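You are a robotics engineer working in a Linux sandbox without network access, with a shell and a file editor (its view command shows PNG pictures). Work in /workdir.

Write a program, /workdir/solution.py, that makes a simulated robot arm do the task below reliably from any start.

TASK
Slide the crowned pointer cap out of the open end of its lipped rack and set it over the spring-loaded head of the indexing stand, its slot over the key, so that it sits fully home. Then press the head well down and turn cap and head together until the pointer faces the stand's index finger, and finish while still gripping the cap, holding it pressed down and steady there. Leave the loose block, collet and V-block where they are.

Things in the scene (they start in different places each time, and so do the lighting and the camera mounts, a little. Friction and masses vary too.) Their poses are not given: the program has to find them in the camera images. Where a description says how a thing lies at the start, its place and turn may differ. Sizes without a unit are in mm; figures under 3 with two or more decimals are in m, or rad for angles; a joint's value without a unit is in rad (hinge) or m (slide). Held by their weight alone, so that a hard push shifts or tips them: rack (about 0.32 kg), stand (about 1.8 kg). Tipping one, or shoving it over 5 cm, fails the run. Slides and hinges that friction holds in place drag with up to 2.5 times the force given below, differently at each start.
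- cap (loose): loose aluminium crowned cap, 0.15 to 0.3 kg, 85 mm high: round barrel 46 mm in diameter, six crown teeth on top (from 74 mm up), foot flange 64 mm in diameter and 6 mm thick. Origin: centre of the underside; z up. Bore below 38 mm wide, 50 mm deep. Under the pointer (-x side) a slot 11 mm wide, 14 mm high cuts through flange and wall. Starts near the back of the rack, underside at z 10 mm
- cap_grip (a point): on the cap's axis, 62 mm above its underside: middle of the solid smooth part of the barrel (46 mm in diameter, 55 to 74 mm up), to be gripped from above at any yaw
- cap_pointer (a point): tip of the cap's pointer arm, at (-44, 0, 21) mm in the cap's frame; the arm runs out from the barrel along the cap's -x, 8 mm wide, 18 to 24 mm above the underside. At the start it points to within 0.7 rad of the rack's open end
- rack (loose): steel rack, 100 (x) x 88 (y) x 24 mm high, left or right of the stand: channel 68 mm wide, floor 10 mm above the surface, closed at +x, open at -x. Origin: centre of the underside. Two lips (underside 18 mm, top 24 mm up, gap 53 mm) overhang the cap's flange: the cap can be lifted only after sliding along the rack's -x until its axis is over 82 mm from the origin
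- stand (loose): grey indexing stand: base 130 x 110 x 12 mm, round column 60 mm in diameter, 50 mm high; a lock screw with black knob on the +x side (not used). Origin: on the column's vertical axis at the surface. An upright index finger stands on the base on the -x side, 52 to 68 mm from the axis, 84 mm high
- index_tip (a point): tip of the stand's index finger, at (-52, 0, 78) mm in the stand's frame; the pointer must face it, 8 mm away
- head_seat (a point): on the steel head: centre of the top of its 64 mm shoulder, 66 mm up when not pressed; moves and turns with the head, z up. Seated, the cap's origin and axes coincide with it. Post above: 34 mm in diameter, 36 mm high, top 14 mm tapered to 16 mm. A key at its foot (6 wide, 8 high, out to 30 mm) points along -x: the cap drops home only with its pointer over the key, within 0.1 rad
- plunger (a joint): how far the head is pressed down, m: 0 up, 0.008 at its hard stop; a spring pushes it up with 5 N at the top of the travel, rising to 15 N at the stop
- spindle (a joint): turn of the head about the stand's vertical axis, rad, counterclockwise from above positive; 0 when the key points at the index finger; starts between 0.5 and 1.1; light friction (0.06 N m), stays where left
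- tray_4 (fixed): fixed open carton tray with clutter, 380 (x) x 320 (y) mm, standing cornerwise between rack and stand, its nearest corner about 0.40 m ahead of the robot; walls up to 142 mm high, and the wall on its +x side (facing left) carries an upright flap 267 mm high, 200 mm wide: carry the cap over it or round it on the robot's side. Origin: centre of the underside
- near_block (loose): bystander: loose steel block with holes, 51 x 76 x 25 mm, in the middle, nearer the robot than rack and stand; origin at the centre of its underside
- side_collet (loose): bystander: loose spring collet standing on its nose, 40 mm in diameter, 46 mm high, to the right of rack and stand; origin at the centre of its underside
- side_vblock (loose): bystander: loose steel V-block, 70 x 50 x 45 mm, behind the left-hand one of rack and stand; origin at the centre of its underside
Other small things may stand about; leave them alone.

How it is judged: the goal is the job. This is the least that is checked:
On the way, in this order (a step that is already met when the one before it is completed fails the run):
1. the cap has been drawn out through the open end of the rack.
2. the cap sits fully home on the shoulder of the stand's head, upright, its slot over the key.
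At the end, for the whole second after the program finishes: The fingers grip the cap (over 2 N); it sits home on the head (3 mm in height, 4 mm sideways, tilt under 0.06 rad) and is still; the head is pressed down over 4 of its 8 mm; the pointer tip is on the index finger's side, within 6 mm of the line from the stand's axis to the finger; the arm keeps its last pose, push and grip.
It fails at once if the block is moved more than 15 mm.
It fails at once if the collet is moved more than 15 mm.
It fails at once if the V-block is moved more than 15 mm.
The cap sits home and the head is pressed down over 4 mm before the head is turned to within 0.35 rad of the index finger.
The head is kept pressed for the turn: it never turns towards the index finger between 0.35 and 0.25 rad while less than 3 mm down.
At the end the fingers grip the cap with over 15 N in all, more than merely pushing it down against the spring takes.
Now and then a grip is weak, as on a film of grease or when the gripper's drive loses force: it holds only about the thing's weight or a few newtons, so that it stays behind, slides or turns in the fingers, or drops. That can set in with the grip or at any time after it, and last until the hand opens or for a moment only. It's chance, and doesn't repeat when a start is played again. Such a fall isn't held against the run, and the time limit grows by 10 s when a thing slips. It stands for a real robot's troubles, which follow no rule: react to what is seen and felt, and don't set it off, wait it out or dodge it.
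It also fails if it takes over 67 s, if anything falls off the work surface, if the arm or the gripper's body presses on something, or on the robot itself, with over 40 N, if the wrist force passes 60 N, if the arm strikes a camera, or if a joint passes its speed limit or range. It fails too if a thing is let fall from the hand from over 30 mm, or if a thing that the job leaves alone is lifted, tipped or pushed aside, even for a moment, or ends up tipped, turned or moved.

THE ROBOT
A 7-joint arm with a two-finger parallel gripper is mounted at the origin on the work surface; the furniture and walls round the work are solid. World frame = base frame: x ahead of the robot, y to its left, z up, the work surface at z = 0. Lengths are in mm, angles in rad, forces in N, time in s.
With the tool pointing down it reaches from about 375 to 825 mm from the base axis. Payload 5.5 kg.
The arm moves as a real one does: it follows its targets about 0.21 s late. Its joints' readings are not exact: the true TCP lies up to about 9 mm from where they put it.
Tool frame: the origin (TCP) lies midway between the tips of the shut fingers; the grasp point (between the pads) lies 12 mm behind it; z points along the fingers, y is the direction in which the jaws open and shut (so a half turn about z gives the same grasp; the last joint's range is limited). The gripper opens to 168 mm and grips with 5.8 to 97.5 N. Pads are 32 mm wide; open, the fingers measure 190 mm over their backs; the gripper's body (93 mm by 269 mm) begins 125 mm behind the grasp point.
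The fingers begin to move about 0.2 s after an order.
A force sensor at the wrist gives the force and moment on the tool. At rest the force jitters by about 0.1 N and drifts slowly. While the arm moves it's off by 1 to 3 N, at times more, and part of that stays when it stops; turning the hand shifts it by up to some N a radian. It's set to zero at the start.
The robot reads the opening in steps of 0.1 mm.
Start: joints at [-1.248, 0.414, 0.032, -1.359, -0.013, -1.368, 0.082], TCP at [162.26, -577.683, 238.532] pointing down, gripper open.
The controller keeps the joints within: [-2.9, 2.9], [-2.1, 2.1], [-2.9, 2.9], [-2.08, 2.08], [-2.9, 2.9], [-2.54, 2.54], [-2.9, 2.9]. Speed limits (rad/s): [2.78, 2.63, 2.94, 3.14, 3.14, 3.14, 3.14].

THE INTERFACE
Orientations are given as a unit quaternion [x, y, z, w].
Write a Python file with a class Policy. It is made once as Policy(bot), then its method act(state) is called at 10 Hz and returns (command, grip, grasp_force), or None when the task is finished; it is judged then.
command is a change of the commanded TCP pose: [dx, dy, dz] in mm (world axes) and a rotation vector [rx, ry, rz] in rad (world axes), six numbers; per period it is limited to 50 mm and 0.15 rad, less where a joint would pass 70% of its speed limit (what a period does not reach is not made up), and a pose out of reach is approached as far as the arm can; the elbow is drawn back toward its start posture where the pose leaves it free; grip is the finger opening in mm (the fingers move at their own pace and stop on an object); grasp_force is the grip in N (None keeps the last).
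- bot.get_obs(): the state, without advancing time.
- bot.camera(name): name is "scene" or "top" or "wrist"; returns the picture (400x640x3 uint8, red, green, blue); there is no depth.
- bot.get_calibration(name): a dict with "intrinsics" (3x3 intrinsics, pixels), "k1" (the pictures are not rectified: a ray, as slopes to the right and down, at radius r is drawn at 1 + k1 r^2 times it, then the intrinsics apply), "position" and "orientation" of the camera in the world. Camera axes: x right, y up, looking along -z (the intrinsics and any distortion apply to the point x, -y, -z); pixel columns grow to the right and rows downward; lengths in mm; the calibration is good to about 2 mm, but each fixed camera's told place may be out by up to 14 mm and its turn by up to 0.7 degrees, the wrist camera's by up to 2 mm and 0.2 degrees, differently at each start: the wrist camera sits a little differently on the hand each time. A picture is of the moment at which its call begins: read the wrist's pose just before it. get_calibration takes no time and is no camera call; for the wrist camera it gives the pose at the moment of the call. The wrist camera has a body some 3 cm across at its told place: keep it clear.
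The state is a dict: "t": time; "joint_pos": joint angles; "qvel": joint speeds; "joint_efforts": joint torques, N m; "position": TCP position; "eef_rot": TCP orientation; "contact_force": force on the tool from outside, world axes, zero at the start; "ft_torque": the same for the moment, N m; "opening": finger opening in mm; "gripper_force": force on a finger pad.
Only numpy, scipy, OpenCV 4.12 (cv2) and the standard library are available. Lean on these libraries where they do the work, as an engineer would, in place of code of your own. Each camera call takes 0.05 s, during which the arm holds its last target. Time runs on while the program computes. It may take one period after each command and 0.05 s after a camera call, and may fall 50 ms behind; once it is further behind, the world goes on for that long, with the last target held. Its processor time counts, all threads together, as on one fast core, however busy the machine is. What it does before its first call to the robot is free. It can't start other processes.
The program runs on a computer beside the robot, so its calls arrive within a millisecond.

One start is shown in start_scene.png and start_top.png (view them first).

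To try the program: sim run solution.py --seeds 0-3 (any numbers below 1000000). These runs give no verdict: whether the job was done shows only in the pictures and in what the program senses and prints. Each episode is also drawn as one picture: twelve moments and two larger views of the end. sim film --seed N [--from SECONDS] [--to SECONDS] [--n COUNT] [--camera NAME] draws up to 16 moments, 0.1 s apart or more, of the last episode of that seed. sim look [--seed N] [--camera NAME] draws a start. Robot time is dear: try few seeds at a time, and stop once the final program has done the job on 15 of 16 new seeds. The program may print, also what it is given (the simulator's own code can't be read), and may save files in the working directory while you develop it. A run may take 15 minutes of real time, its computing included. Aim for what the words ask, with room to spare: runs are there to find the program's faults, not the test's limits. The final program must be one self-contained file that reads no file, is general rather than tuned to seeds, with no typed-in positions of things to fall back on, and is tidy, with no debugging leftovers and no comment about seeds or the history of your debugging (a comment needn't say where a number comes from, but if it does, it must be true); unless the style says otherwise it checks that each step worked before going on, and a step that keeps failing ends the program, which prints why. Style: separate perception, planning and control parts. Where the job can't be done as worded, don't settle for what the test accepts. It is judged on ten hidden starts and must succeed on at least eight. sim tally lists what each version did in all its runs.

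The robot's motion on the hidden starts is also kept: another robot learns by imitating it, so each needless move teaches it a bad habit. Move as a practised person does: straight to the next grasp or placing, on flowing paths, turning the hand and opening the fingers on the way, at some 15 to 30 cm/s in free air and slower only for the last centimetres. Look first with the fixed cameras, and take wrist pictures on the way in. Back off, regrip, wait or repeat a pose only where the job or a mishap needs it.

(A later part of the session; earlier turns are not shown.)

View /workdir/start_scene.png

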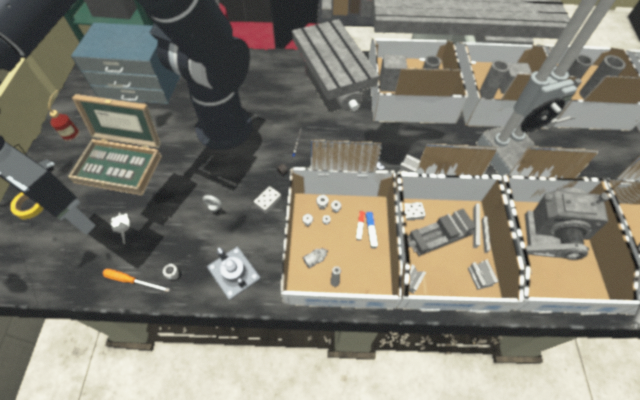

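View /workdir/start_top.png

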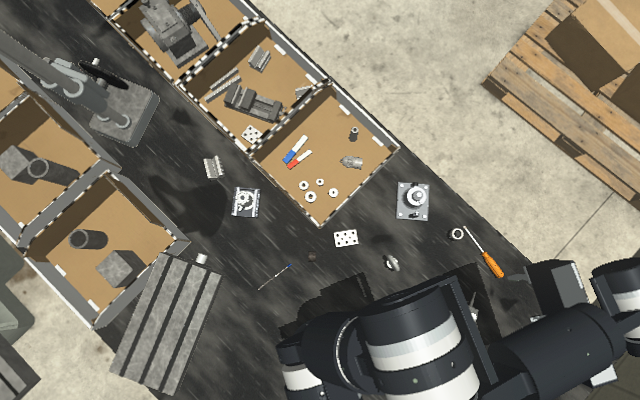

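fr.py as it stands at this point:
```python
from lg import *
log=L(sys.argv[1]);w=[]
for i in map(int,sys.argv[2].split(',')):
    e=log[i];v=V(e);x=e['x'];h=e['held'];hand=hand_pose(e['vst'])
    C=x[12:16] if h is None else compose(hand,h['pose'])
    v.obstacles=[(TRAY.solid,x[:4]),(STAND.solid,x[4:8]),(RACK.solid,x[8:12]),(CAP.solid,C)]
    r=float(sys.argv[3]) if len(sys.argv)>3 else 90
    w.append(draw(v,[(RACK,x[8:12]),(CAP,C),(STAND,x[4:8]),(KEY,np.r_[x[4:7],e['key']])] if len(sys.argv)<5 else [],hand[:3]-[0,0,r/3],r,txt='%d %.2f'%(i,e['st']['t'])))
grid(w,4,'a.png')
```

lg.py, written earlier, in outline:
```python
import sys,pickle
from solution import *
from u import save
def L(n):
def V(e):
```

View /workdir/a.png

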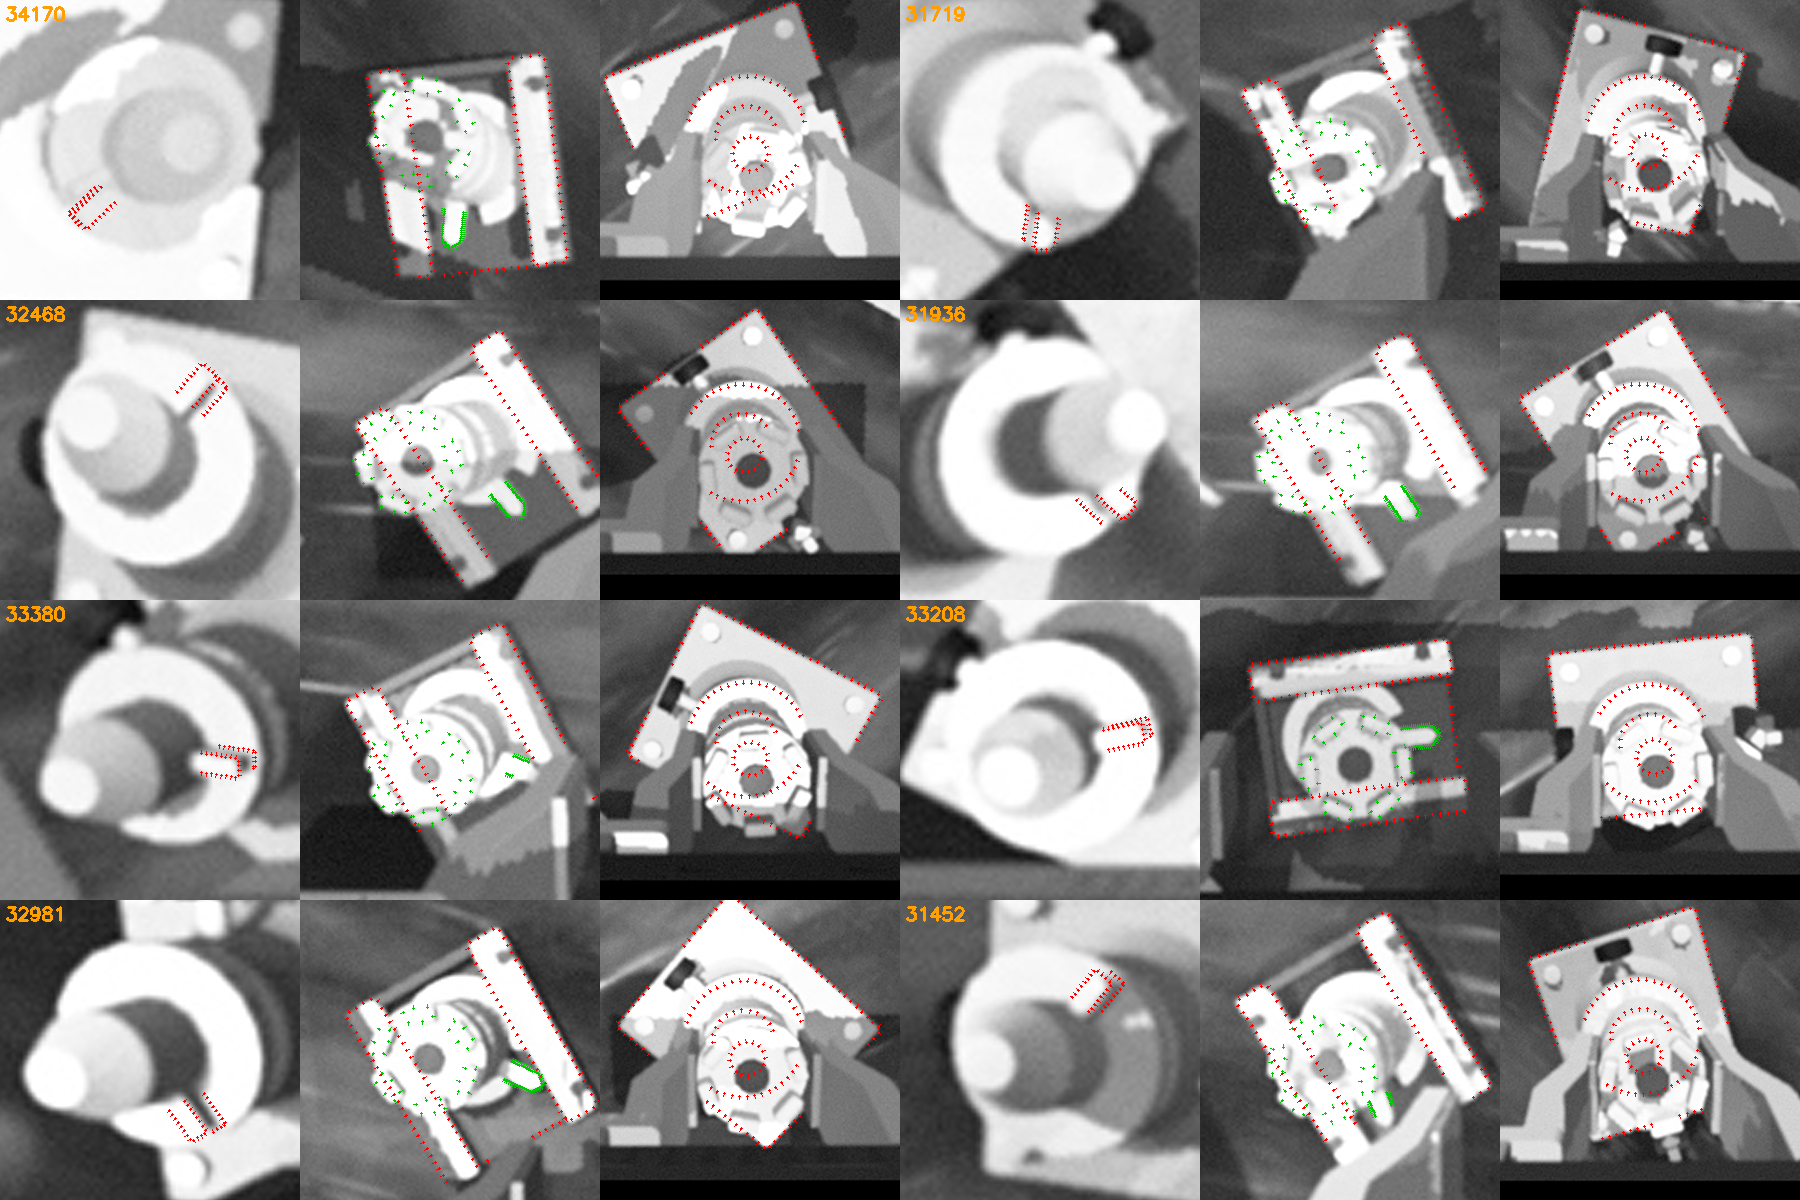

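```bash
cd /workdir; python3 lg.py 31719 5 30| cut -c1-200; python3 fr.py 34170 54,55,56,57,58,59,60,61 50 raw
```

```bash
cd /workdir; cat > kv.py <<'E'
from lg import *
log=L(sys.argv[1]);w=[]
for i in map(int,sys.argv[2].split(',')):
    e=log[i];v=V(e);x=e['x']
    c=v.project(x[4:7]+[0,0,70]);r=int(48*v.pixels_per_mm(x[4:7]+[0,0,70]))
    im=cv2.getRectSubPix(v.image,(2*r,2*r),tuple(map(float,c)))
    im=np.clip((im.astype(float)-150)*2.4,0,255).astype(np.uint8)
    im=cv2.resize(im,(440,440),interpolation=cv2.INTER_CUBIC)
    for a in (0.5,0.68,1.1):
        p=(v.project(to_world(x[4:8]+[0,0,0,a],[-34,0,66]))-c)/r*220+220
        cv2.circle(im,tuple(p.astype(int)),3,(0,0,255),-1)
    cv2.putText(im,'%d %.1f'%(i,r/48),(5,20),0,.7,(0,150,255),2);w.append(im)
grid(w,4,'b.png')
E
python3 kv.py 34170 54,55,56,57,58,59,60,61
```

View /workdir/b.png

```text
31 5.04 pick/foll h 482.1 271.5 78.8 -0.56 |e -0.3 0.9 -5.4 |F -1.7 3.3 0.2 |o88.0 g0 |R 476.8 274.4 2.3 -0.18 |C 481.6 272.4 12.3 -0.78
32 5.19 pick/wait h 482.4 270.9 75.3 -0.56 |e -0.6 1.5 -1.9 |F -1.1 2.9 -0.6 |o88.0 g0 |R 476.7 274.4 2.1 -0.18 |C 481.5 272.4 12.1 -0.78
33 5.34 pick/wait h 480.3 270.4 73.6 -0.56 |e 1.4 2.0 -0.2 |F -2.2 2.7 -0.2 |o88.0 g0 |R 476.6 274.4 2.0 -0.18 |C 481.5 272.5 12.0 -0.78
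34 5.49 pick h 481.1 271.3 73.8 -0.56 |e 0.6 1.1 -0.4 |F -1.9 2.6 -0.3 |o74.5 g0 |R 476.7 274.4 2.1 -0.18 |C 481.5 272.4 12.1 -0.78
35 5.64 draw_out/ h 481.7 271.9 73.9 -0.56 |e 0.1 0.6 -0.3 |F -2.3 1.9 0.7 |o45.2 g80 |R 476.7 274.4 2.1 -0.18 |C 481.4 272.4 12.1 -0.79 |H -0.5 0.4 -61.8 -0.22 in 5.0 -1.0 10.0
36 5.79 draw_out/ h 481.8 272.0 73.9 -0.56 |e -1.6 1.2 0.9 |F -2.1 2.5 -0.3 |o45.2 g80 |R 476.6 274.3 2.1 -0.19 |H -0.9 -0.1 -61.8 -0.24 (-0.9 -0.1 -61.8 -0.25 s0.51) in 4.7 -1.1 10.0
37 5.94 draw_out/ h 481.5 272.3 74.0 -0.56 |e -11.9 3.1 1.3 |F -2.5 2.7 -2.7 |o45.2 g80 |R 476.5 274.4 2.0 -0.19 |H -0.9 -0.1 -61.8 -0.24 (-0.8 -0.2 -61.8 -0.23 s0.51) in 4.5 -0.9 10.1
38 6.09 draw_out/ h 479.5 273.3 74.2 -0.56 |e -26.0 5.2 0.4 |F -1.8 2.2 -2.3 |o45.2 g80 |R 476.8 274.4 2.1 -0.19 |H -0.9 -0.1 -61.8 -0.24 (-0.7 -0.3 -61.8 -0.22 s0.49) in 2.0 -0.3 10.2
39 6.24 draw_out/ h 471.3 276.0 74.1 -0.56 |e -33.5 5.4 -0.1 |F -0.5 2.3 -2.7 |o45.2 g80 |R 476.6 274.4 2.1 -0.18 |H -0.9 -0.1 -61.8 -0.23 (-0.6 -0.3 -61.8 -0.23 s0.47) in -6.4 0.8 10.1
40 6.39 draw_out/ h 455.7 278.2 74.6 -0.56 |e -33.7 6.2 -0.7 |F -0.2 2.1 -2.0 |o45.2 g80 |R 476.7 274.4 2.1 -0.18 |H -0.9 -0.1 -61.8 -0.23 (-0.7 -0.3 -61.8 -0.22 s0.50) in -22.2 0.1 10.6
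41 6.54 draw_out/ h 440.4 281.4 75.1 -0.56 |e -34.3 6.1 -1.2 |F -2.2 2.2 -2.1 |o45.2 g80 |R 476.7 274.7 2.0 -0.18 |H -0.9 -0.1 -61.8 -0.23 (-0.8 -0.2 -61.8 -0.22 s0.53) in -37.7 0.1 11.2
42 6.69 draw_out/ h 424.7 284.2 74.7 -0.56 |e -30.6 5.9 -0.8 |F -0.6 2.1 -2.1 |o45.2 g80 |R 477.0 275.0 2.0 -0.18 |H -0.9 -0.1 -61.8 -0.23 (-0.8 -0.2 -61.8 -0.23 s0.52) in -53.9 -0.4 10.9
43 6.84 draw_out/ h 409.4 287.1 74.6 -0.56 |e -17.1 3.5 -0.7 |F -2.1 3.0 -2.7 |o45.2 g80 |R 477.2 275.1 1.9 -0.18 |H -0.8 -0.1 -61.8 -0.23 (-0.7 -0.2 -61.8 -0.23 s0.54) in -69.7 -0.5 10.8
44 6.99 draw_out h 397.8 289.5 74.8 -0.56 |e -5.3 1.5 -0.9 |F -2.8 3.2 -2.4 |o45.2 g80 |R 477.3 275.3 2.0 -0.18 |H -0.8 -0.1 -61.8 -0.23 (-0.7 -0.3 -61.8 -0.22 s0.52) in -81.5 -0.5 11.0
45 7.14 seat/foll h 394.1 290.6 74.8 -0.56 |e -1.5 0.4 -0.4 |F -1.7 2.7 -2.5 |o45.2 g80 |R 477.3 275.4 2.0 -0.18 |H -0.8 -0.2 -61.8 -0.23 (-0.7 -0.3 -61.8 -0.22 s0.52)
46 7.29 seat/foll h 392.7 289.9 74.9 -0.57 |e -0.2 1.1 5.6 |F -1.7 2.6 -2.7 |o45.2 g80 |R 477.2 275.6 2.2 -0.18 |H -0.8 -0.2 -61.8 -0.23 (-0.6 -0.3 -61.8 -0.22 s0.52)
47 7.44 seat/foll h 392.4 290.0 75.4 -0.56 |e 0.2 1.0 21.7 |F -2.1 2.6 -3.7 |o45.2 g80 |R 477.2 275.5 2.2 -0.18 |H -0.8 -0.2 -61.8 -0.23 (-0.7 -0.3 -61.8 -0.23 s0.51)
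48 7.59 seat/foll h 392.1 290.3 79.9 -0.56 |e 0.4 -0.2 47.1 |F -1.3 2.2 -4.0 |o45.6 g23 |R 477.3 275.5 2.2 -0.18 |H -0.8 -0.2 -61.8 -0.22 (-0.6 -0.1 -61.8 -0.21 s0.52)
49 7.74 seat/foll h 391.8 289.9 95.5 -0.56 |e -0.2 -7.0 57.6 |F -2.2 2.2 -5.5 |o44.9 g80 |R 477.3 275.4 2.2 -0.18 |H 1.9 0.7 -61.6 -0.23 SL (1.9 0.7 -61.6 -0.24 s0.69)
50 7.89 seat/foll h 393.0 289.7 121.8 -0.56 |e -3.7 -24.9 48.3 |F -3.5 1.7 -4.1 |o44.9 g80 |R 477.5 275.3 2.1 -0.18 |H 1.9 0.7 -61.4 -0.24 (1.9 0.7 -61.4 -0.24 s0.69)
51 8.04 seat/foll h 392.0 284.8 147.3 -0.53 |e -5.9 -46.2 33.2 |F -0.8 4.8 -4.6 |o44.9 g80 |R 477.7 275.1 2.1 -0.18 |H 1.9 0.7 -61.4 -0.24 (1.9 0.7 -61.4 -0.25 s0.65)
52 8.19 seat/foll h 390.0 270.2 166.5 -0.48 |e -7.4 -59.5 22.9 |F -3.4 4.6 -2.7 |o44.9 g80 |R 477.8 274.9 2.0 -0.18 |H 1.9 0.7 -61.4 -0.24 (1.9 0.7 -61.4 -0.24 s0.68)
53 8.34 seat/foll h 389.3 247.6 180.5 -0.42 |e -10.0 -63.0 17.1 |F -1.8 5.5 -1.5 |o44.9 g80 |R 477.9 274.6 2.1 -0.18 |H 1.9 0.7 -61.4 -0.24 (1.9 0.7 -61.4 -0.24 s0.70)
54 8.49 seat/foll h 385.9 220.1 190.1 -0.34 |e -10.1 -63.4 16.4 |F -1.9 3.6 -3.3 |o44.9 g80 |R 477.9 274.2 2.2 -0.18 |H 1.9 0.7 -61.4 -0.24 (1.9 0.7 -61.4 -0.25 s0.69)
55 8.64 seat/foll h 382.9 193.3 198.9 -0.27 |e -10.5 -64.5 16.4 |F -2.1 4.4 -2.6 |o44.9 g80 |R 478.0 273.9 2.2 -0.18 |H 1.9 0.7 -61.4 -0.24 (1.9 0.6 -61.4 -0.25 s0.71)
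56 8.79 seat/foll h 379.7 165.6 207.7 -0.19 |e -10.5 -64.7 16.0 |F -3.8 2.9 -4.1 |o44.9 g80 |R 478.0 273.6 2.1 -0.18 |H 1.9 0.7 -61.4 -0.24 (1.9 0.6 -61.4 -0.25 s0.65)
57 8.94 seat/foll h 376.6 137.5 216.5 -0.11 |e -9.6 -64.4 12.9 |F -2.4 3.1 -3.3 |o44.9 g80 |R 478.0 273.2 2.0 -0.18 |H 1.9 0.7 -61.4 -0.24 (1.8 0.6 -61.4 -0.25 s0.58)
58 9.09 seat/foll h 373.8 109.5 224.7 -0.03 |e -7.5 -63.9 7.0 |F -2.2 3.0 -1.9 |o44.9 g80 |R 478.0 272.6 2.0 -0.18 |H 1.9 0.7 -61.4 -0.24 (1.8 0.6 -61.4 -0.25 s0.60)
59 9.24 seat/foll h 371.6 82.0 230.7 0.05 |e -5.3 -63.8 1.3 |F -3.1 4.5 -3.0 |o44.9 g80 |R 478.0 272.1 2.0 -0.18 |H 1.9 0.7 -61.4 -0.24 (2.2 0.7 -61.4 -0.24 s0.60)
60 9.39 seat/foll h 369.9 54.5 233.2 0.12 |e -3.3 -63.6 -1.2 |F -3.7 2.7 -1.3 |o44.9 g80 |R 477.9 271.4 2.0 -0.18 |H 1.9 0.7 -61.4 -0.24 (2.2 0.7 -61.4 -0.24 s0.60)
61 9.54 seat/foll h 368.0 26.7 233.2 0.20 |e 0.1 -64.2 -1.6 |F -6.2 3.5 -2.8 |o44.9 g80 |R 478.0 271.1 1.9 -0.18 |H 1.9 0.7 -61.4 -0.24 (2.2 0.6 -61.4 -0.24 s0.62)
62 9.69 seat/foll h 368.5 -1.1 234.5 0.27 |e 6.3 -68.3 -4.5 |F -5.8 5.0 -4.2 |o44.9 g80 |S 478.2 -316.9 5.1 -0.28 k0.81 |R 477.9 270.7 1.9 -0.18 |H 2.0 0.7 -61.4 -0.24 (2.3 0.7 -61.4 -0.24 s0.62)
63 9.84 seat/foll h 370.2 -29.8 234.5 0.34 |e 17.5 -76.0 -7.7 |F -5.5 4.4 -2.6 |o44.9 g80 |S 478.3 -317.3 5.6 -0.28 k0.80 |R 477.8 270.2 1.9 -0.18 |H 2.0 0.7 -61.4 -0.24 (2.2 0.7 -61.4 -0.23 s0.64)
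64 9.99 seat/foll h 374.8 -60.6 233.3 0.41 |e 28.9 -83.9 -10.5 |F -8.2 5.3 -3.3 |o44.9 g80 |S 478.2 -317.5 6.2 -0.28 k0.81 |R 477.6 269.8 1.9 -0.18 |H 2.0 0.7 -61.4 -0.24 (2.2 0.7 -61.4 -0.24 s0.60)
65 10.14 seat/foll h 386.4 -95.2 230.8 0.47 |e 33.7 -87.9 -12.0 |F -7.6 5.1 -4.3 |o44.9 g80 |S 478.2 -317.0 7.1 -0.28 k0.81 |R 477.4 269.4 1.9 -0.18 |H 2.0 0.7 -61.4 -0.24 (2.0 0.8 -61.4 -0.25 s0.60)
66 10.29 seat/foll h 401.4 -132.8 227.2 0.52 |e 34.8 -89.3 -12.5 |F -6.8 2.8 -2.5 |o44.9 g80 |S 477.8 -317.5 8.0 -0.28 k0.80 |R 476.9 268.7 2.0 -0.18 |H 2.0 0.7 -61.4 -0.24 (2.2 0.7 -61.4 -0.23 s0.58)
67 10.44 seat/foll h 417.8 -172.0 223.3 0.57 |e 34.3 -89.1 -12.8 |F -7.8 7.8 -3.0 |o44.9 g80 |S 477.4 -318.3 8.8 -0.28 k0.80 |H 2.0 0.7 -61.4 -0.24 (2.2 0.8 -61.4 -0.23 s0.55)
68 10.59 seat/foll h 434.5 -214.4 219.9 0.62 |e 31.1 -81.1 -14.8 |F -5.9 3.6 -2.2 |o44.9 g80 |S 476.8 -319.7 9.5 -0.28 k0.80 |H 2.0 0.7 -61.4 -0.24 (2.3 0.7 -61.4 -0.24 s0.59)
69 10.74 seat/foll h 450.5 -252.9 215.7 0.67 |e 22.9 -63.5 -19.3 |F -8.8 3.6 -2.9 |o44.9 g80 |S 476.5 -321.3 9.4 -0.28 k0.80 |H 2.0 0.7 -61.4 -0.24 (2.2 0.7 -61.4 -0.24 s0.57)
70 10.89 seat/foll h 463.7 -287.5 209.9 0.71 |e 11.1 -35.7 -25.4 |F -6.5 1.8 -3.5 |o44.9 g80 |S 475.3 -322.4 8.8 -0.28 k0.80 |H 2.0 0.7 -61.4 -0.24 (2.0 0.8 -61.4 -0.23 s0.55)
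71 11.04 seat/foll h 470.3 -310.1 201.0 0.74 |e 4.0 -14.6 -29.8 |F -6.8 1.0 -2.1 |o44.9 g80 |S 474.8 -323.5 7.4 -0.28 k0.80 |H 2.0 0.7 -61.4 -0.24 (1.8 0.8 -61.4 -0.23 s0.61)
72 11.19 seat/foll h 473.5 -319.6 189.1 0.76 |e 0.4 -5.8 -30.8 |F -7.4 1.4 -2.1 |o44.9 g80 |S 474.5 -324.0 6.2 -0.28 k0.80 |H 2.0 0.7 -61.4 -0.24 (1.9 0.8 -61.4 -0.23 s0.62)
73 11.34 seat/foll h 476.3 -323.5 176.7 0.76 |e -2.8 -2.3 -28.8 |F -8.0 2.6 -1.3 |o44.9 g80 |S 474.3 -324.2 5.3 -0.28 k0.80 |H 2.0 0.7 -61.4 -0.24 (1.9 0.8 -61.4 -0.24 s0.62)
74 11.49 seat/foll h 474.8 -324.1 162.5 0.76 |e -1.4 -1.9 -21.1 |F -7.1 2.1 -2.2 |o44.9 g80 |S 474.2 -324.2 4.5 -0.27 k0.80 |H 2.0 0.7 -61.4 -0.24 (1.9 0.8 -61.4 -0.23 s0.60)
75 11.64 seat/foll h 474.3 -324.6 151.2 0.76 |e -1.0 -1.4 -13.0 |F -6.8 1.9 -2.6 |o44.9 g80 |S 474.2 -324.1 3.9 -0.27 k0.80 |H 2.0 0.7 -61.4 -0.24 (2.0 0.8 -61.4 -0.24 s0.59)
76 11.79 seat/foll h 473.8 -325.5 143.9 0.76 |e -0.5 -0.6 -8.3 |F -7.2 1.8 -2.2 |o44.9 g80 |S 474.1 -324.1 3.4 -0.27 k0.80 |H 2.0 0.7 -61.4 -0.24 (2.1 0.9 -61.4 -0.24 s0.53)
77 11.94 seat/foll h 473.7 -326.0 139.9 0.76 |e -0.5 -0.0 -6.8 |F -7.5 1.9 -2.8 |o44.9 g80 |S 474.1 -324.1 3.0 -0.27 k0.80 |H 2.0 0.7 -61.4 -0.24 (2.0 0.7 -61.4 -0.24 s0.56)
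78 12.09 seat/foll h 473.6 -326.1 137.0 0.76 |e -0.5 0.1 -6.0 |F -7.2 3.0 -2.4 |o44.9 g80 |S 474.1 -324.0 2.8 -0.27 k0.80 |H 2.0 0.7 -61.4 -0.24 (2.1 0.7 -61.4 -0.25 s0.49)
79 12.24 seat h 473.7 -326.2 134.6 0.76 |e 0.0 0.0 3.0 |F -7.7 3.8 3.4 |o44.9 g80 |S 474.1 -324.0 2.5 -0.27 k0.80 |H 2.0 0.7 -61.4 -0.24 (2.1 0.8 -61.4 -0.24 s0.54)
80 12.39 seat/foll h 473.6 -326.3 133.1 0.76 |e -0.0 0.1 5.6 |F -7.0 4.3 5.3 |o44.9 g80 |S 474.1 -324.0 2.4 -0.27 k0.80 |H 2.0 0.7 -61.4 -0.24 (2.1 0.8 -61.4 -0.25 s0.52)
81 12.54 seat/foll h 473.5 -326.4 133.1 0.76 |e -0.2 0.4 10.8 |F -3.7 2.8 4.8 |o44.9 g80 |S 474.1 -324.0 2.3 -0.27 k0.80 |H 2.0 0.7 -61.4 -0.24 (2.2 0.9 -61.4 -0.24 s0.51)
82 12.69 seat/foll h 473.0 -326.0 136.7 0.76 |e 0.3 -0.0 8.8 |F -3.4 1.9 0.2 |o44.9 g80 |S 474.1 -324.0 2.1 -0.27 k0.80 |H 2.0 0.7 -61.4 -0.24 (2.0 0.8 -61.4 -0.26 s0.55)
83 12.84 seat/foll h 472.9 -326.0 142.1 0.79 |e 0.5 -0.0 3.3 |F -4.6 2.5 -2.5 |o44.9 g80 |S 474.1 -324.0 2.0 -0.27 k0.80 |H 2.0 0.8 -61.4 -0.25 (1.9 0.9 -61.4 -0.25 s0.55)
84 12.99 seat/foll h 474.0 -326.6 145.6 0.85 |e -0.6 0.5 -1.1 |F -7.4 2.5 -2.6 |o44.9 g80 |S 474.1 -324.0 1.9 -0.27 k0.80 |H 2.0 0.8 -61.4 -0.25 (1.9 0.9 -61.4 -0.25 s0.58)
85 13.14 seat/foll h 475.2 -327.1 147.0 0.89 |e -1.7 1.0 -5.6 |F -7.3 3.1 -2.3 |o44.9 g80 |S 474.2 -324.1 1.8 -0.27 k0.80 |H 2.0 0.8 -61.4 -0.24 (1.9 0.7 -61.4 -0.24 s0.57)
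86 13.29 seat/foll h 473.5 -326.3 145.5 0.90 |e 0.1 0.2 -6.7 |F -6.1 2.0 -2.4 |o44.9 g80 |S 474.3 -324.1 1.7 -0.27 k0.80 |H 2.0 0.8 -61.4 -0.24 (1.7 0.8 -61.4 -0.25 s0.60)
87 13.44 seat/foll h 473.1 -325.7 143.5 0.91 |e 0.6 -0.5 -7.4 |F -6.0 2.5 -2.2 |o44.9 g80 |S 474.3 -324.2 1.7 -0.27 k0.80 |H 2.0 0.8 -61.4 -0.24 (1.9 0.6 -61.4 -0.25 s0.56)
88 13.59 seat/foll h 473.2 -325.9 141.5 0.91 |e 0.4 -0.3 -8.1 |F -7.4 3.4 -2.3 |o44.9 g80 |S 474.3 -324.2 1.6 -0.27 k0.80 |H 2.0 0.8 -61.4 -0.25 (1.8 0.7 -61.4 -0.25 s0.59)
89 13.74 seat/foll h 473.3 -325.9 138.6 0.91 |e 0.4 -0.3 -7.3 |F -8.6 5.2 -2.0 |o44.9 g80 |S 474.3 -324.2 1.5 -0.27 k0.80 |H 2.0 0.8 -61.4 -0.24 (1.9 0.8 -61.4 -0.23 s0.57)
90 13.89 seat h 473.4 -326.0 135.1 0.91 |e 0.0 0.0 3.0 |F -8.8 5.9 3.1 |o44.9 g80 |S 474.3 -324.2 1.5 -0.27 k0.80 |H 2.0 0.8 -61.4 -0.24 (1.7 0.7 -61.4 -0.25 s0.55)
91 14.04 seat/foll h 473.5 -326.1 133.5 0.91 |e -0.0 0.1 5.7 |F -8.5 6.7 4.8 |o44.9 g80 |S 474.3 -324.2 1.4 -0.27 k0.80 |H 2.0 0.8 -61.4 -0.25 (2.1 0.7 -61.4 -0.26 s0.49)
92 14.19 seat/foll h 473.5 -326.2 133.7 0.91 |e 0.1 0.1 10.6 |F -6.2 5.0 4.4 |o44.9 g80 |S 474.3 -324.2 1.3 -0.27 k0.80 |H 2.0 0.8 -61.4 -0.25 (2.0 0.7 -61.4 -0.25 s0.53)
93 14.34 seat/foll h 473.2 -326.0 137.0 0.91 |e 0.3 -0.1 8.4 |F -4.0 3.0 -3.4 |o44.9 g80 |S 474.4 -324.2 1.3 -0.27 k0.80 |H 2.0 0.8 -61.4 -0.25 (1.9 0.8 -61.4 -0.25 s0.54)
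94 14.49 seat/foll h 473.5 -326.1 142.4 0.88 |e -0.2 0.1 3.0 |F -6.5 2.6 -3.2 |o44.9 g80 |S 474.3 -324.2 1.2 -0.27 k0.80 |H 2.0 0.8 -61.4 -0.25 (1.9 0.8 -61.4 -0.24 s0.55)
95 14.64 seat/foll h 473.3 -327.3 145.4 0.80 |e -0.1 1.3 0.1 |F -7.1 5.2 -3.1 |o44.9 g80 |S 474.3 -324.2 1.2 -0.27 k0.80 |H 2.0 0.8 -61.4 -0.24 (1.9 0.8 -61.4 -0.23 s0.60)
96 14.79 seat/foll h 472.9 -328.0 147.9 0.70 |e 0.1 1.9 -3.4 |F -5.9 5.3 -3.0 |o44.9 g80 |S 474.0 -324.6 1.2 -0.27 k0.80 |H 2.0 0.8 -61.4 -0.24 (2.0 0.8 -61.4 -0.24 s0.54)
97 14.94 seat/foll h 472.9 -327.7 147.8 0.65 |e -0.2 1.2 -6.5 |F -5.9 3.5 -2.1 |o44.9 g80 |S 473.8 -324.9 1.1 -0.27 k0.80 |H 2.0 0.8 -61.4 -0.24 (2.2 0.8 -61.4 -0.24 s0.54)
98 15.09 seat/foll h 472.6 -327.1 146.4 0.63 |e 0.0 0.4 -7.5 |F -6.4 3.3 -2.2 |o44.9 g80 |S 473.6 -325.0 1.1 -0.27 k0.80 |H 2.0 0.8 -61.4 -0.24 (2.0 0.8 -61.4 -0.23 s0.58)
99 15.24 seat/foll h 473.1 -327.6 144.2 0.63 |e -0.7 0.8 -8.2 |F -5.9 3.0 -2.2 |o44.9 g80 |S 473.6 -325.1 1.1 -0.27 k0.80 |H 2.0 0.8 -61.4 -0.24 (2.0 0.7 -61.4 -0.24 s0.56)
100 15.39 seat/foll h 472.4 -327.0 140.7 0.63 |e -0.0 0.2 -7.2 |F -7.0 3.0 -1.8 |o44.9 g80 |S 473.5 -325.1 1.0 -0.27 k0.80 |H 2.0 0.8 -61.4 -0.24 (2.1 0.7 -61.4 -0.24 s0.51)
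101 15.54 seat/foll h 473.6 -325.6 137.4 0.63 |e -1.3 -1.3 -6.1 |F -5.5 0.8 -2.0 |o44.9 g80 |S 473.5 -325.1 1.0 -0.27 k0.80 |H 2.0 0.8 -61.4 -0.24 (2.2 0.7 -61.4 -0.24 s0.55)
102 15.69 seat h 473.5 -325.9 134.8 0.63 |e 0.0 0.0 3.0 |F -5.8 2.2 3.1 |o44.9 g80 |S 473.4 -325.1 1.0 -0.27 k0.80 |H 2.0 0.7 -61.4 -0.24 (2.2 0.7 -61.4 -0.24 s0.58)
103 15.84 seat/foll h 472.9 -326.4 133.3 0.63 |e 0.4 0.3 5.5 |F -5.9 2.5 5.0 |o44.9 g80 |S 473.4 -325.1 1.0 -0.27 k0.80 |H 2.0 0.7 -61.4 -0.24 (2.3 0.7 -61.4 -0.24 s0.58)
104 15.99 seat/foll h 472.7 -326.1 133.4 0.63 |e -0.3 -0.6 10.6 |F -4.4 -0.8 3.7 |o44.9 g80 |S 473.4 -325.1 1.0 -0.27 k0.80 |H 2.0 0.7 -61.4 -0.24 (2.4 0.7 -61.4 -0.24 s0.59)
105 16.14 seat/foll h 472.3 -325.8 136.8 0.63 |e 0.1 -1.2 8.6 |F -3.7 -1.5 -1.2 |o44.9 g80 |S 473.4 -325.1 0.9 -0.27 k0.80 |H 2.0 0.7 -61.4 -0.24 (2.2 0.7 -61.4 -0.24 s0.55)
106 16.29 seat/foll h 471.8 -325.6 141.8 0.65 |e 0.9 -1.4 3.6 |F -6.1 2.6 -3.1 |o44.9 g80 |S 473.3 -325.0 0.9 -0.27 k0.80 |H 2.1 0.7 -61.4 -0.24 (2.3 0.7 -61.4 -0.24 s0.54)
107 16.44 seat/foll h 473.0 -326.6 145.3 0.73 |e -0.2 -0.5 0.2 |F -8.0 2.3 -3.1 |o44.9 g80 |S 473.3 -325.0 0.9 -0.27 k0.80 |H 2.0 0.7 -61.4 -0.24 (1.8 0.6 -61.4 -0.24 s0.64)
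108 16.59 seat/foll h 474.7 -327.5 146.9 0.85 |e -1.8 0.4 -1.4 |F -7.6 2.0 -2.8 |o44.9 g80 |S 473.3 -325.0 0.9 -0.27 k0.80 |H 2.0 0.7 -61.4 -0.24 (2.0 0.7 -61.4 -0.25 s0.53)
109 16.74 seat/foll h 474.5 -327.2 146.9 0.96 |e -1.5 0.1 -2.4 |F -7.2 1.1 -3.0 |o44.9 g80 |S 473.5 -325.1 0.8 -0.27 k0.80 |H 2.0 0.7 -61.4 -0.24 (2.2 0.8 -61.4 -0.22 s0.46)
110 16.89 seat/foll h 474.1 -327.3 146.8 1.02 |e -1.0 -0.0 -5.5 |F -7.8 1.2 -2.6 |o44.9 g80 |S 473.6 -325.2 0.8 -0.28 k0.80 |H 2.0 0.7 -61.4 -0.24 (1.8 0.7 -61.4 -0.25 s0.60)
111 17.04 seat/foll h 472.4 -326.6 145.6 1.04 |e 0.9 -0.8 -6.7 |F -6.5 1.4 -2.5 |o44.9 g80 |S 473.7 -325.2 0.8 -0.28 k0.80 |H 2.0 0.7 -61.4 -0.24 (1.9 0.7 -61.4 -0.25 s0.55)
112 17.19 seat/foll h 472.7 -326.8 144.2 1.04 |e 0.6 -0.6 -8.2 |F -8.3 1.5 0.8 |o44.9 g80 |S 473.8 -325.3 0.8 -0.28 k0.80 |H 2.0 0.7 -61.4 -0.24 (1.8 0.6 -61.4 -0.25 s0.58)
113 17.34 seat h 473.3 -327.2 141.9 1.05 |e 0.0 0.0 3.0 |F -8.4 2.6 4.1 |o44.9 g80 |S 473.8 -325.3 0.7 -0.28 k0.80 |H 2.0 0.7 -61.4 -0.24 (2.0 0.7 -61.4 -0.25 s0.56)
114 17.49 seat/foll h 473.3 -327.1 139.2 1.05 |e 0.1 -0.2 6.0 |F -6.1 1.1 5.9 |o44.9 g80 |S 473.9 -325.3 0.7 -0.28 k0.80 |H 2.0 0.7 -61.4 -0.25 (1.9 0.7 -61.4 -0.25 s0.62)
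115 17.64 seat/foll h 473.0 -326.9 139.7 1.05 |e 0.2 -0.4 5.8 |F -5.7 1.0 6.2 |o44.9 g80 |S 473.9 -325.3 0.7 -0.28 k0.80 |H 2.0 0.7 -61.4 -0.25 (2.0 0.7 -61.4 -0.26 s0.56)
116 17.79 seat/foll h 473.1 -327.0 141.0 1.02 |e -0.1 -0.2 4.4 |F -6.1 2.4 4.0 |o44.9 g80 |S 473.9 -325.3 0.7 -0.28 k0.80 |H 2.0 0.7 -61.4 -0.25 (2.0 0.8 -61.4 -0.27 s0.55)
117 17.94 seat/foll h 473.1 -327.7 143.3 0.94 |e -0.3 0.6 2.2 |F -4.9 3.3 2.2 |o44.9 g80 |S 473.9 -325.3 0.7 -0.28 k0.80 |H 2.0 0.7 -61.4 -0.25 (1.8 0.7 -61.4 -0.24 s0.56)
118 18.09 seat/foll h 472.7 -327.7 144.6 0.83 |e -0.1 0.7 0.9 |F -6.3 4.4 -2.9 |o44.9 g80 |S 473.7 -325.2 0.6 -0.28 k0.80 |H 2.0 0.7 -61.4 -0.25 (1.6 0.7 -61.4 -0.25 s0.60)
119 18.24 seat/foll h 472.2 -327.5 144.3 0.72 |e 0.3 0.6 0.2 |F -5.8 4.7 -3.3 |o44.9 g80 |S 473.5 -325.1 0.6 -0.28 k0.80 |H 2.0 0.7 -61.4 -0.25 (2.0 0.8 -61.4 -0.24 s0.53)
120 18.39 seat/foll h 472.2 -327.2 144.1 0.66 |e 0.1 0.4 -2.8 |F -5.5 4.9 -2.6 |o44.9 g80 |S 473.3 -325.0 0.6 -0.28 k0.80 |H 2.0 0.7 -61.4 -0.25 (1.9 0.8 -61.4 -0.24 s0.55)
121 18.54 seat/foll h 472.0 -327.1 144.3 0.64 |e 0.1 0.4 -5.4 |F -5.0 4.7 -2.2 |o44.9 g80 |S 473.2 -324.9 0.6 -0.28 k0.80 |H 2.0 0.7 -61.4 -0.25 (2.1 0.8 -61.4 -0.24 s0.53)
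122 18.69 seat/foll h 471.8 -326.8 143.4 0.64 |e 0.2 0.1 -7.4 |F -5.1 4.4 -1.8 |o44.9 g80 |S 473.2 -324.9 0.6 -0.28 k0.80 |H 2.0 0.7 -61.4 -0.24 (2.1 0.7 -61.4 -0.23 s0.56)
123 18.84 seat/foll h 472.5 -327.3 141.4 0.63 |e -0.6 0.7 -8.0 |F -5.3 4.3 -1.5 |o44.9 g80 |S 473.1 -324.8 0.6 -0.28 k0.80 |H 2.0 0.7 -61.4 -0.24 (2.0 0.7 -61.4 -0.24 s0.54)
124 18.99 seat/foll h 471.8 -327.0 138.0 0.63 |e 0.1 0.5 -6.7 |F -4.2 5.3 -2.0 |o44.9 g80 |S 473.1 -324.8 0.6 -0.28 k0.80 |H 2.0 0.7 -61.4 -0.24 (2.2 0.7 -61.4 -0.24 s0.49)
125 19.14 press h 471.9 -326.7 135.5 0.63 |e -0.1 0.1 -5.3 |F -5.0 1.9 2.3 |o44.9 g80 |S 473.0 -324.8 0.6 -0.28 k0.80 |H 2.0 0.7 -61.4 -0.24 (2.2 0.7 -61.4 -0.24 s0.52)
126 19.29 press h 472.7 -325.4 133.2 0.63 |e -1.0 -1.2 -3.5 |F -6.8 0.8 5.1 |o44.9 g80 |S 472.9 -324.8 0.6 -0.28 k0.80 |H 2.0 0.7 -61.4 -0.24 (2.4 0.7 -61.4 -0.24 s0.58)
127 19.44 press h 472.5 -325.6 131.8 0.63 |e -0.8 -1.0 -2.4 |F -6.4 2.3 6.7 |o44.9 g80 |S 472.9 -324.8 0.6 -0.28 k0.80 |H 2.0 0.7 -61.4 -0.24 (2.3 0.7 -61.4 -0.24 s0.58)
128 19.59 turn_to_i h 472.5 -325.6 131.2 0.63 |e -0.8 -1.0 -2.0 |F -6.0 2.8 7.4 |o44.9 g80 |S 472.9 -324.8 0.6 -0.28 k0.80 |H 2.1 0.7 -61.4 -0.24 (2.3 0.7 -61.4 -0.24 s0.57)
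129 19.74 turn_to_i h 472.5 -325.6 130.7 0.63 |e -1.0 -0.9 -1.7 |F -6.0 2.7 7.8 |o44.9 g80 |S 472.8 -324.8 0.6 -0.28 k0.80 |H 2.1 0.7 -61.4 -0.24 (2.3 0.7 -61.4 -0.24 s0.58)
130 19.89 turn_to_i h 472.6 -325.7 130.5 0.62 |e -1.3 -0.7 -1.5 |F -5.7 2.8 8.5 |o44.9 g80 |S 472.8 -324.8 0.6 -0.28 k0.80 |H 2.1 0.7 -61.4 -0.24 (2.4 0.7 -61.4 -0.24 s0.57)
131 20.04 turn_to_i h 472.3 -326.0 130.0 0.58 |e -1.2 -0.2 -1.1 |F -4.4 2.0 8.2 |o44.9 g80 |S 472.8 -324.8 0.6 -0.28 k0.80 |H 2.1 0.7 -61.4 -0.24 (2.3 0.7 -61.4 -0.25 s0.60)
132 20.19 turn_to_i h 471.0 -326.2 129.0 0.50 |e -0.1 0.2 0.5 |F -1.5 1.0 10.8 |o44.9 g80 |S 472.7 -324.7 0.6 -0.28 k0.80 |H 2.1 0.7 -61.4 -0.24 (1.6 0.8 -61.4 -0.25 s0.60)
133 20.34 turn_to_i h 470.8 -325.8 128.7 0.39 |e -0.3 0.3 0.9 |F -1.4 2.7 10.0 |o44.9 g80 |S 472.5 -324.6 0.7 -0.28 k0.80 |H 2.0 0.7 -61.4 -0.25 (1.6 0.7 -61.4 -0.25 s0.64)
134 20.49 turn_to_i h 471.0 -325.9 128.9 0.28 |e -0.7 0.7 1.3 |F -1.6 3.4 11.1 |o44.9 g80 |S 472.2 -324.4 0.8 -0.28 k0.81 |H 2.0 0.7 -61.4 -0.25 (1.7 0.6 -61.4 -0.26 s0.55)
135 20.64 turn_to_i h 471.0 -325.9 129.1 0.17 |e -0.9 1.0 1.3 |F -1.8 4.3 10.4 |o44.9 g80 |S 472.1 -324.2 0.9 -0.28 k0.81 |H 2.0 0.7 -61.4 -0.25 (1.6 0.6 -61.4 -0.25 s0.55)
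136 20.79 turn_to_i h 471.0 -325.8 129.4 0.08 |e -1.1 1.1 1.2 |F -2.4 5.3 10.1 |o44.9 g80 |S 471.9 -324.0 1.0 -0.28 k0.81 |H 2.0 0.7 -61.4 -0.25 (2.1 0.8 -61.4 -0.25 s0.60)
137 20.94 turn_to_i h 470.8 -325.5 129.6 0.01 |e -0.9 1.0 1.1 |F -1.2 4.6 9.6 |o44.9 g80 |S 471.9 -323.9 1.2 -0.28 k0.81 |H 2.0 0.7 -61.4 -0.25 (1.7 0.8 -61.4 -0.25 s0.62)
138 21.09 turn_to_i h 470.7 -325.4 129.7 -0.02 |e -0.9 0.9 1.0 |F -0.9 4.3 9.3 |o44.9 g80 |S 471.8 -323.8 1.3 -0.28 k0.81 |H 2.0 0.7 -61.4 -0.25 (1.7 0.8 -61.4 -0.25 s0.59)
139 21.24 turn_to_i h 470.7 -325.3 129.7 -0.03 |e -0.9 0.8 1.0 |F -1.7 4.3 8.9 |o44.9 g80 |S 471.8 -323.7 1.4 -0.28 k0.81 |H 2.0 0.7 -61.4 -0.25 (2.1 0.9 -61.4 -0.25 s0.64)
140 21.39  h 471.2 -325.2 129.5 -0.03 |e -1.3 0.7 1.3 |F -4.3 1.2 9.5 |o44.9 g80 |S 471.8 -323.7 1.5 -0.28 k0.81 |H 2.0 0.7 -61.4 -0.25 (2.2 0.9 -61.4 -0.25 s0.61)
```

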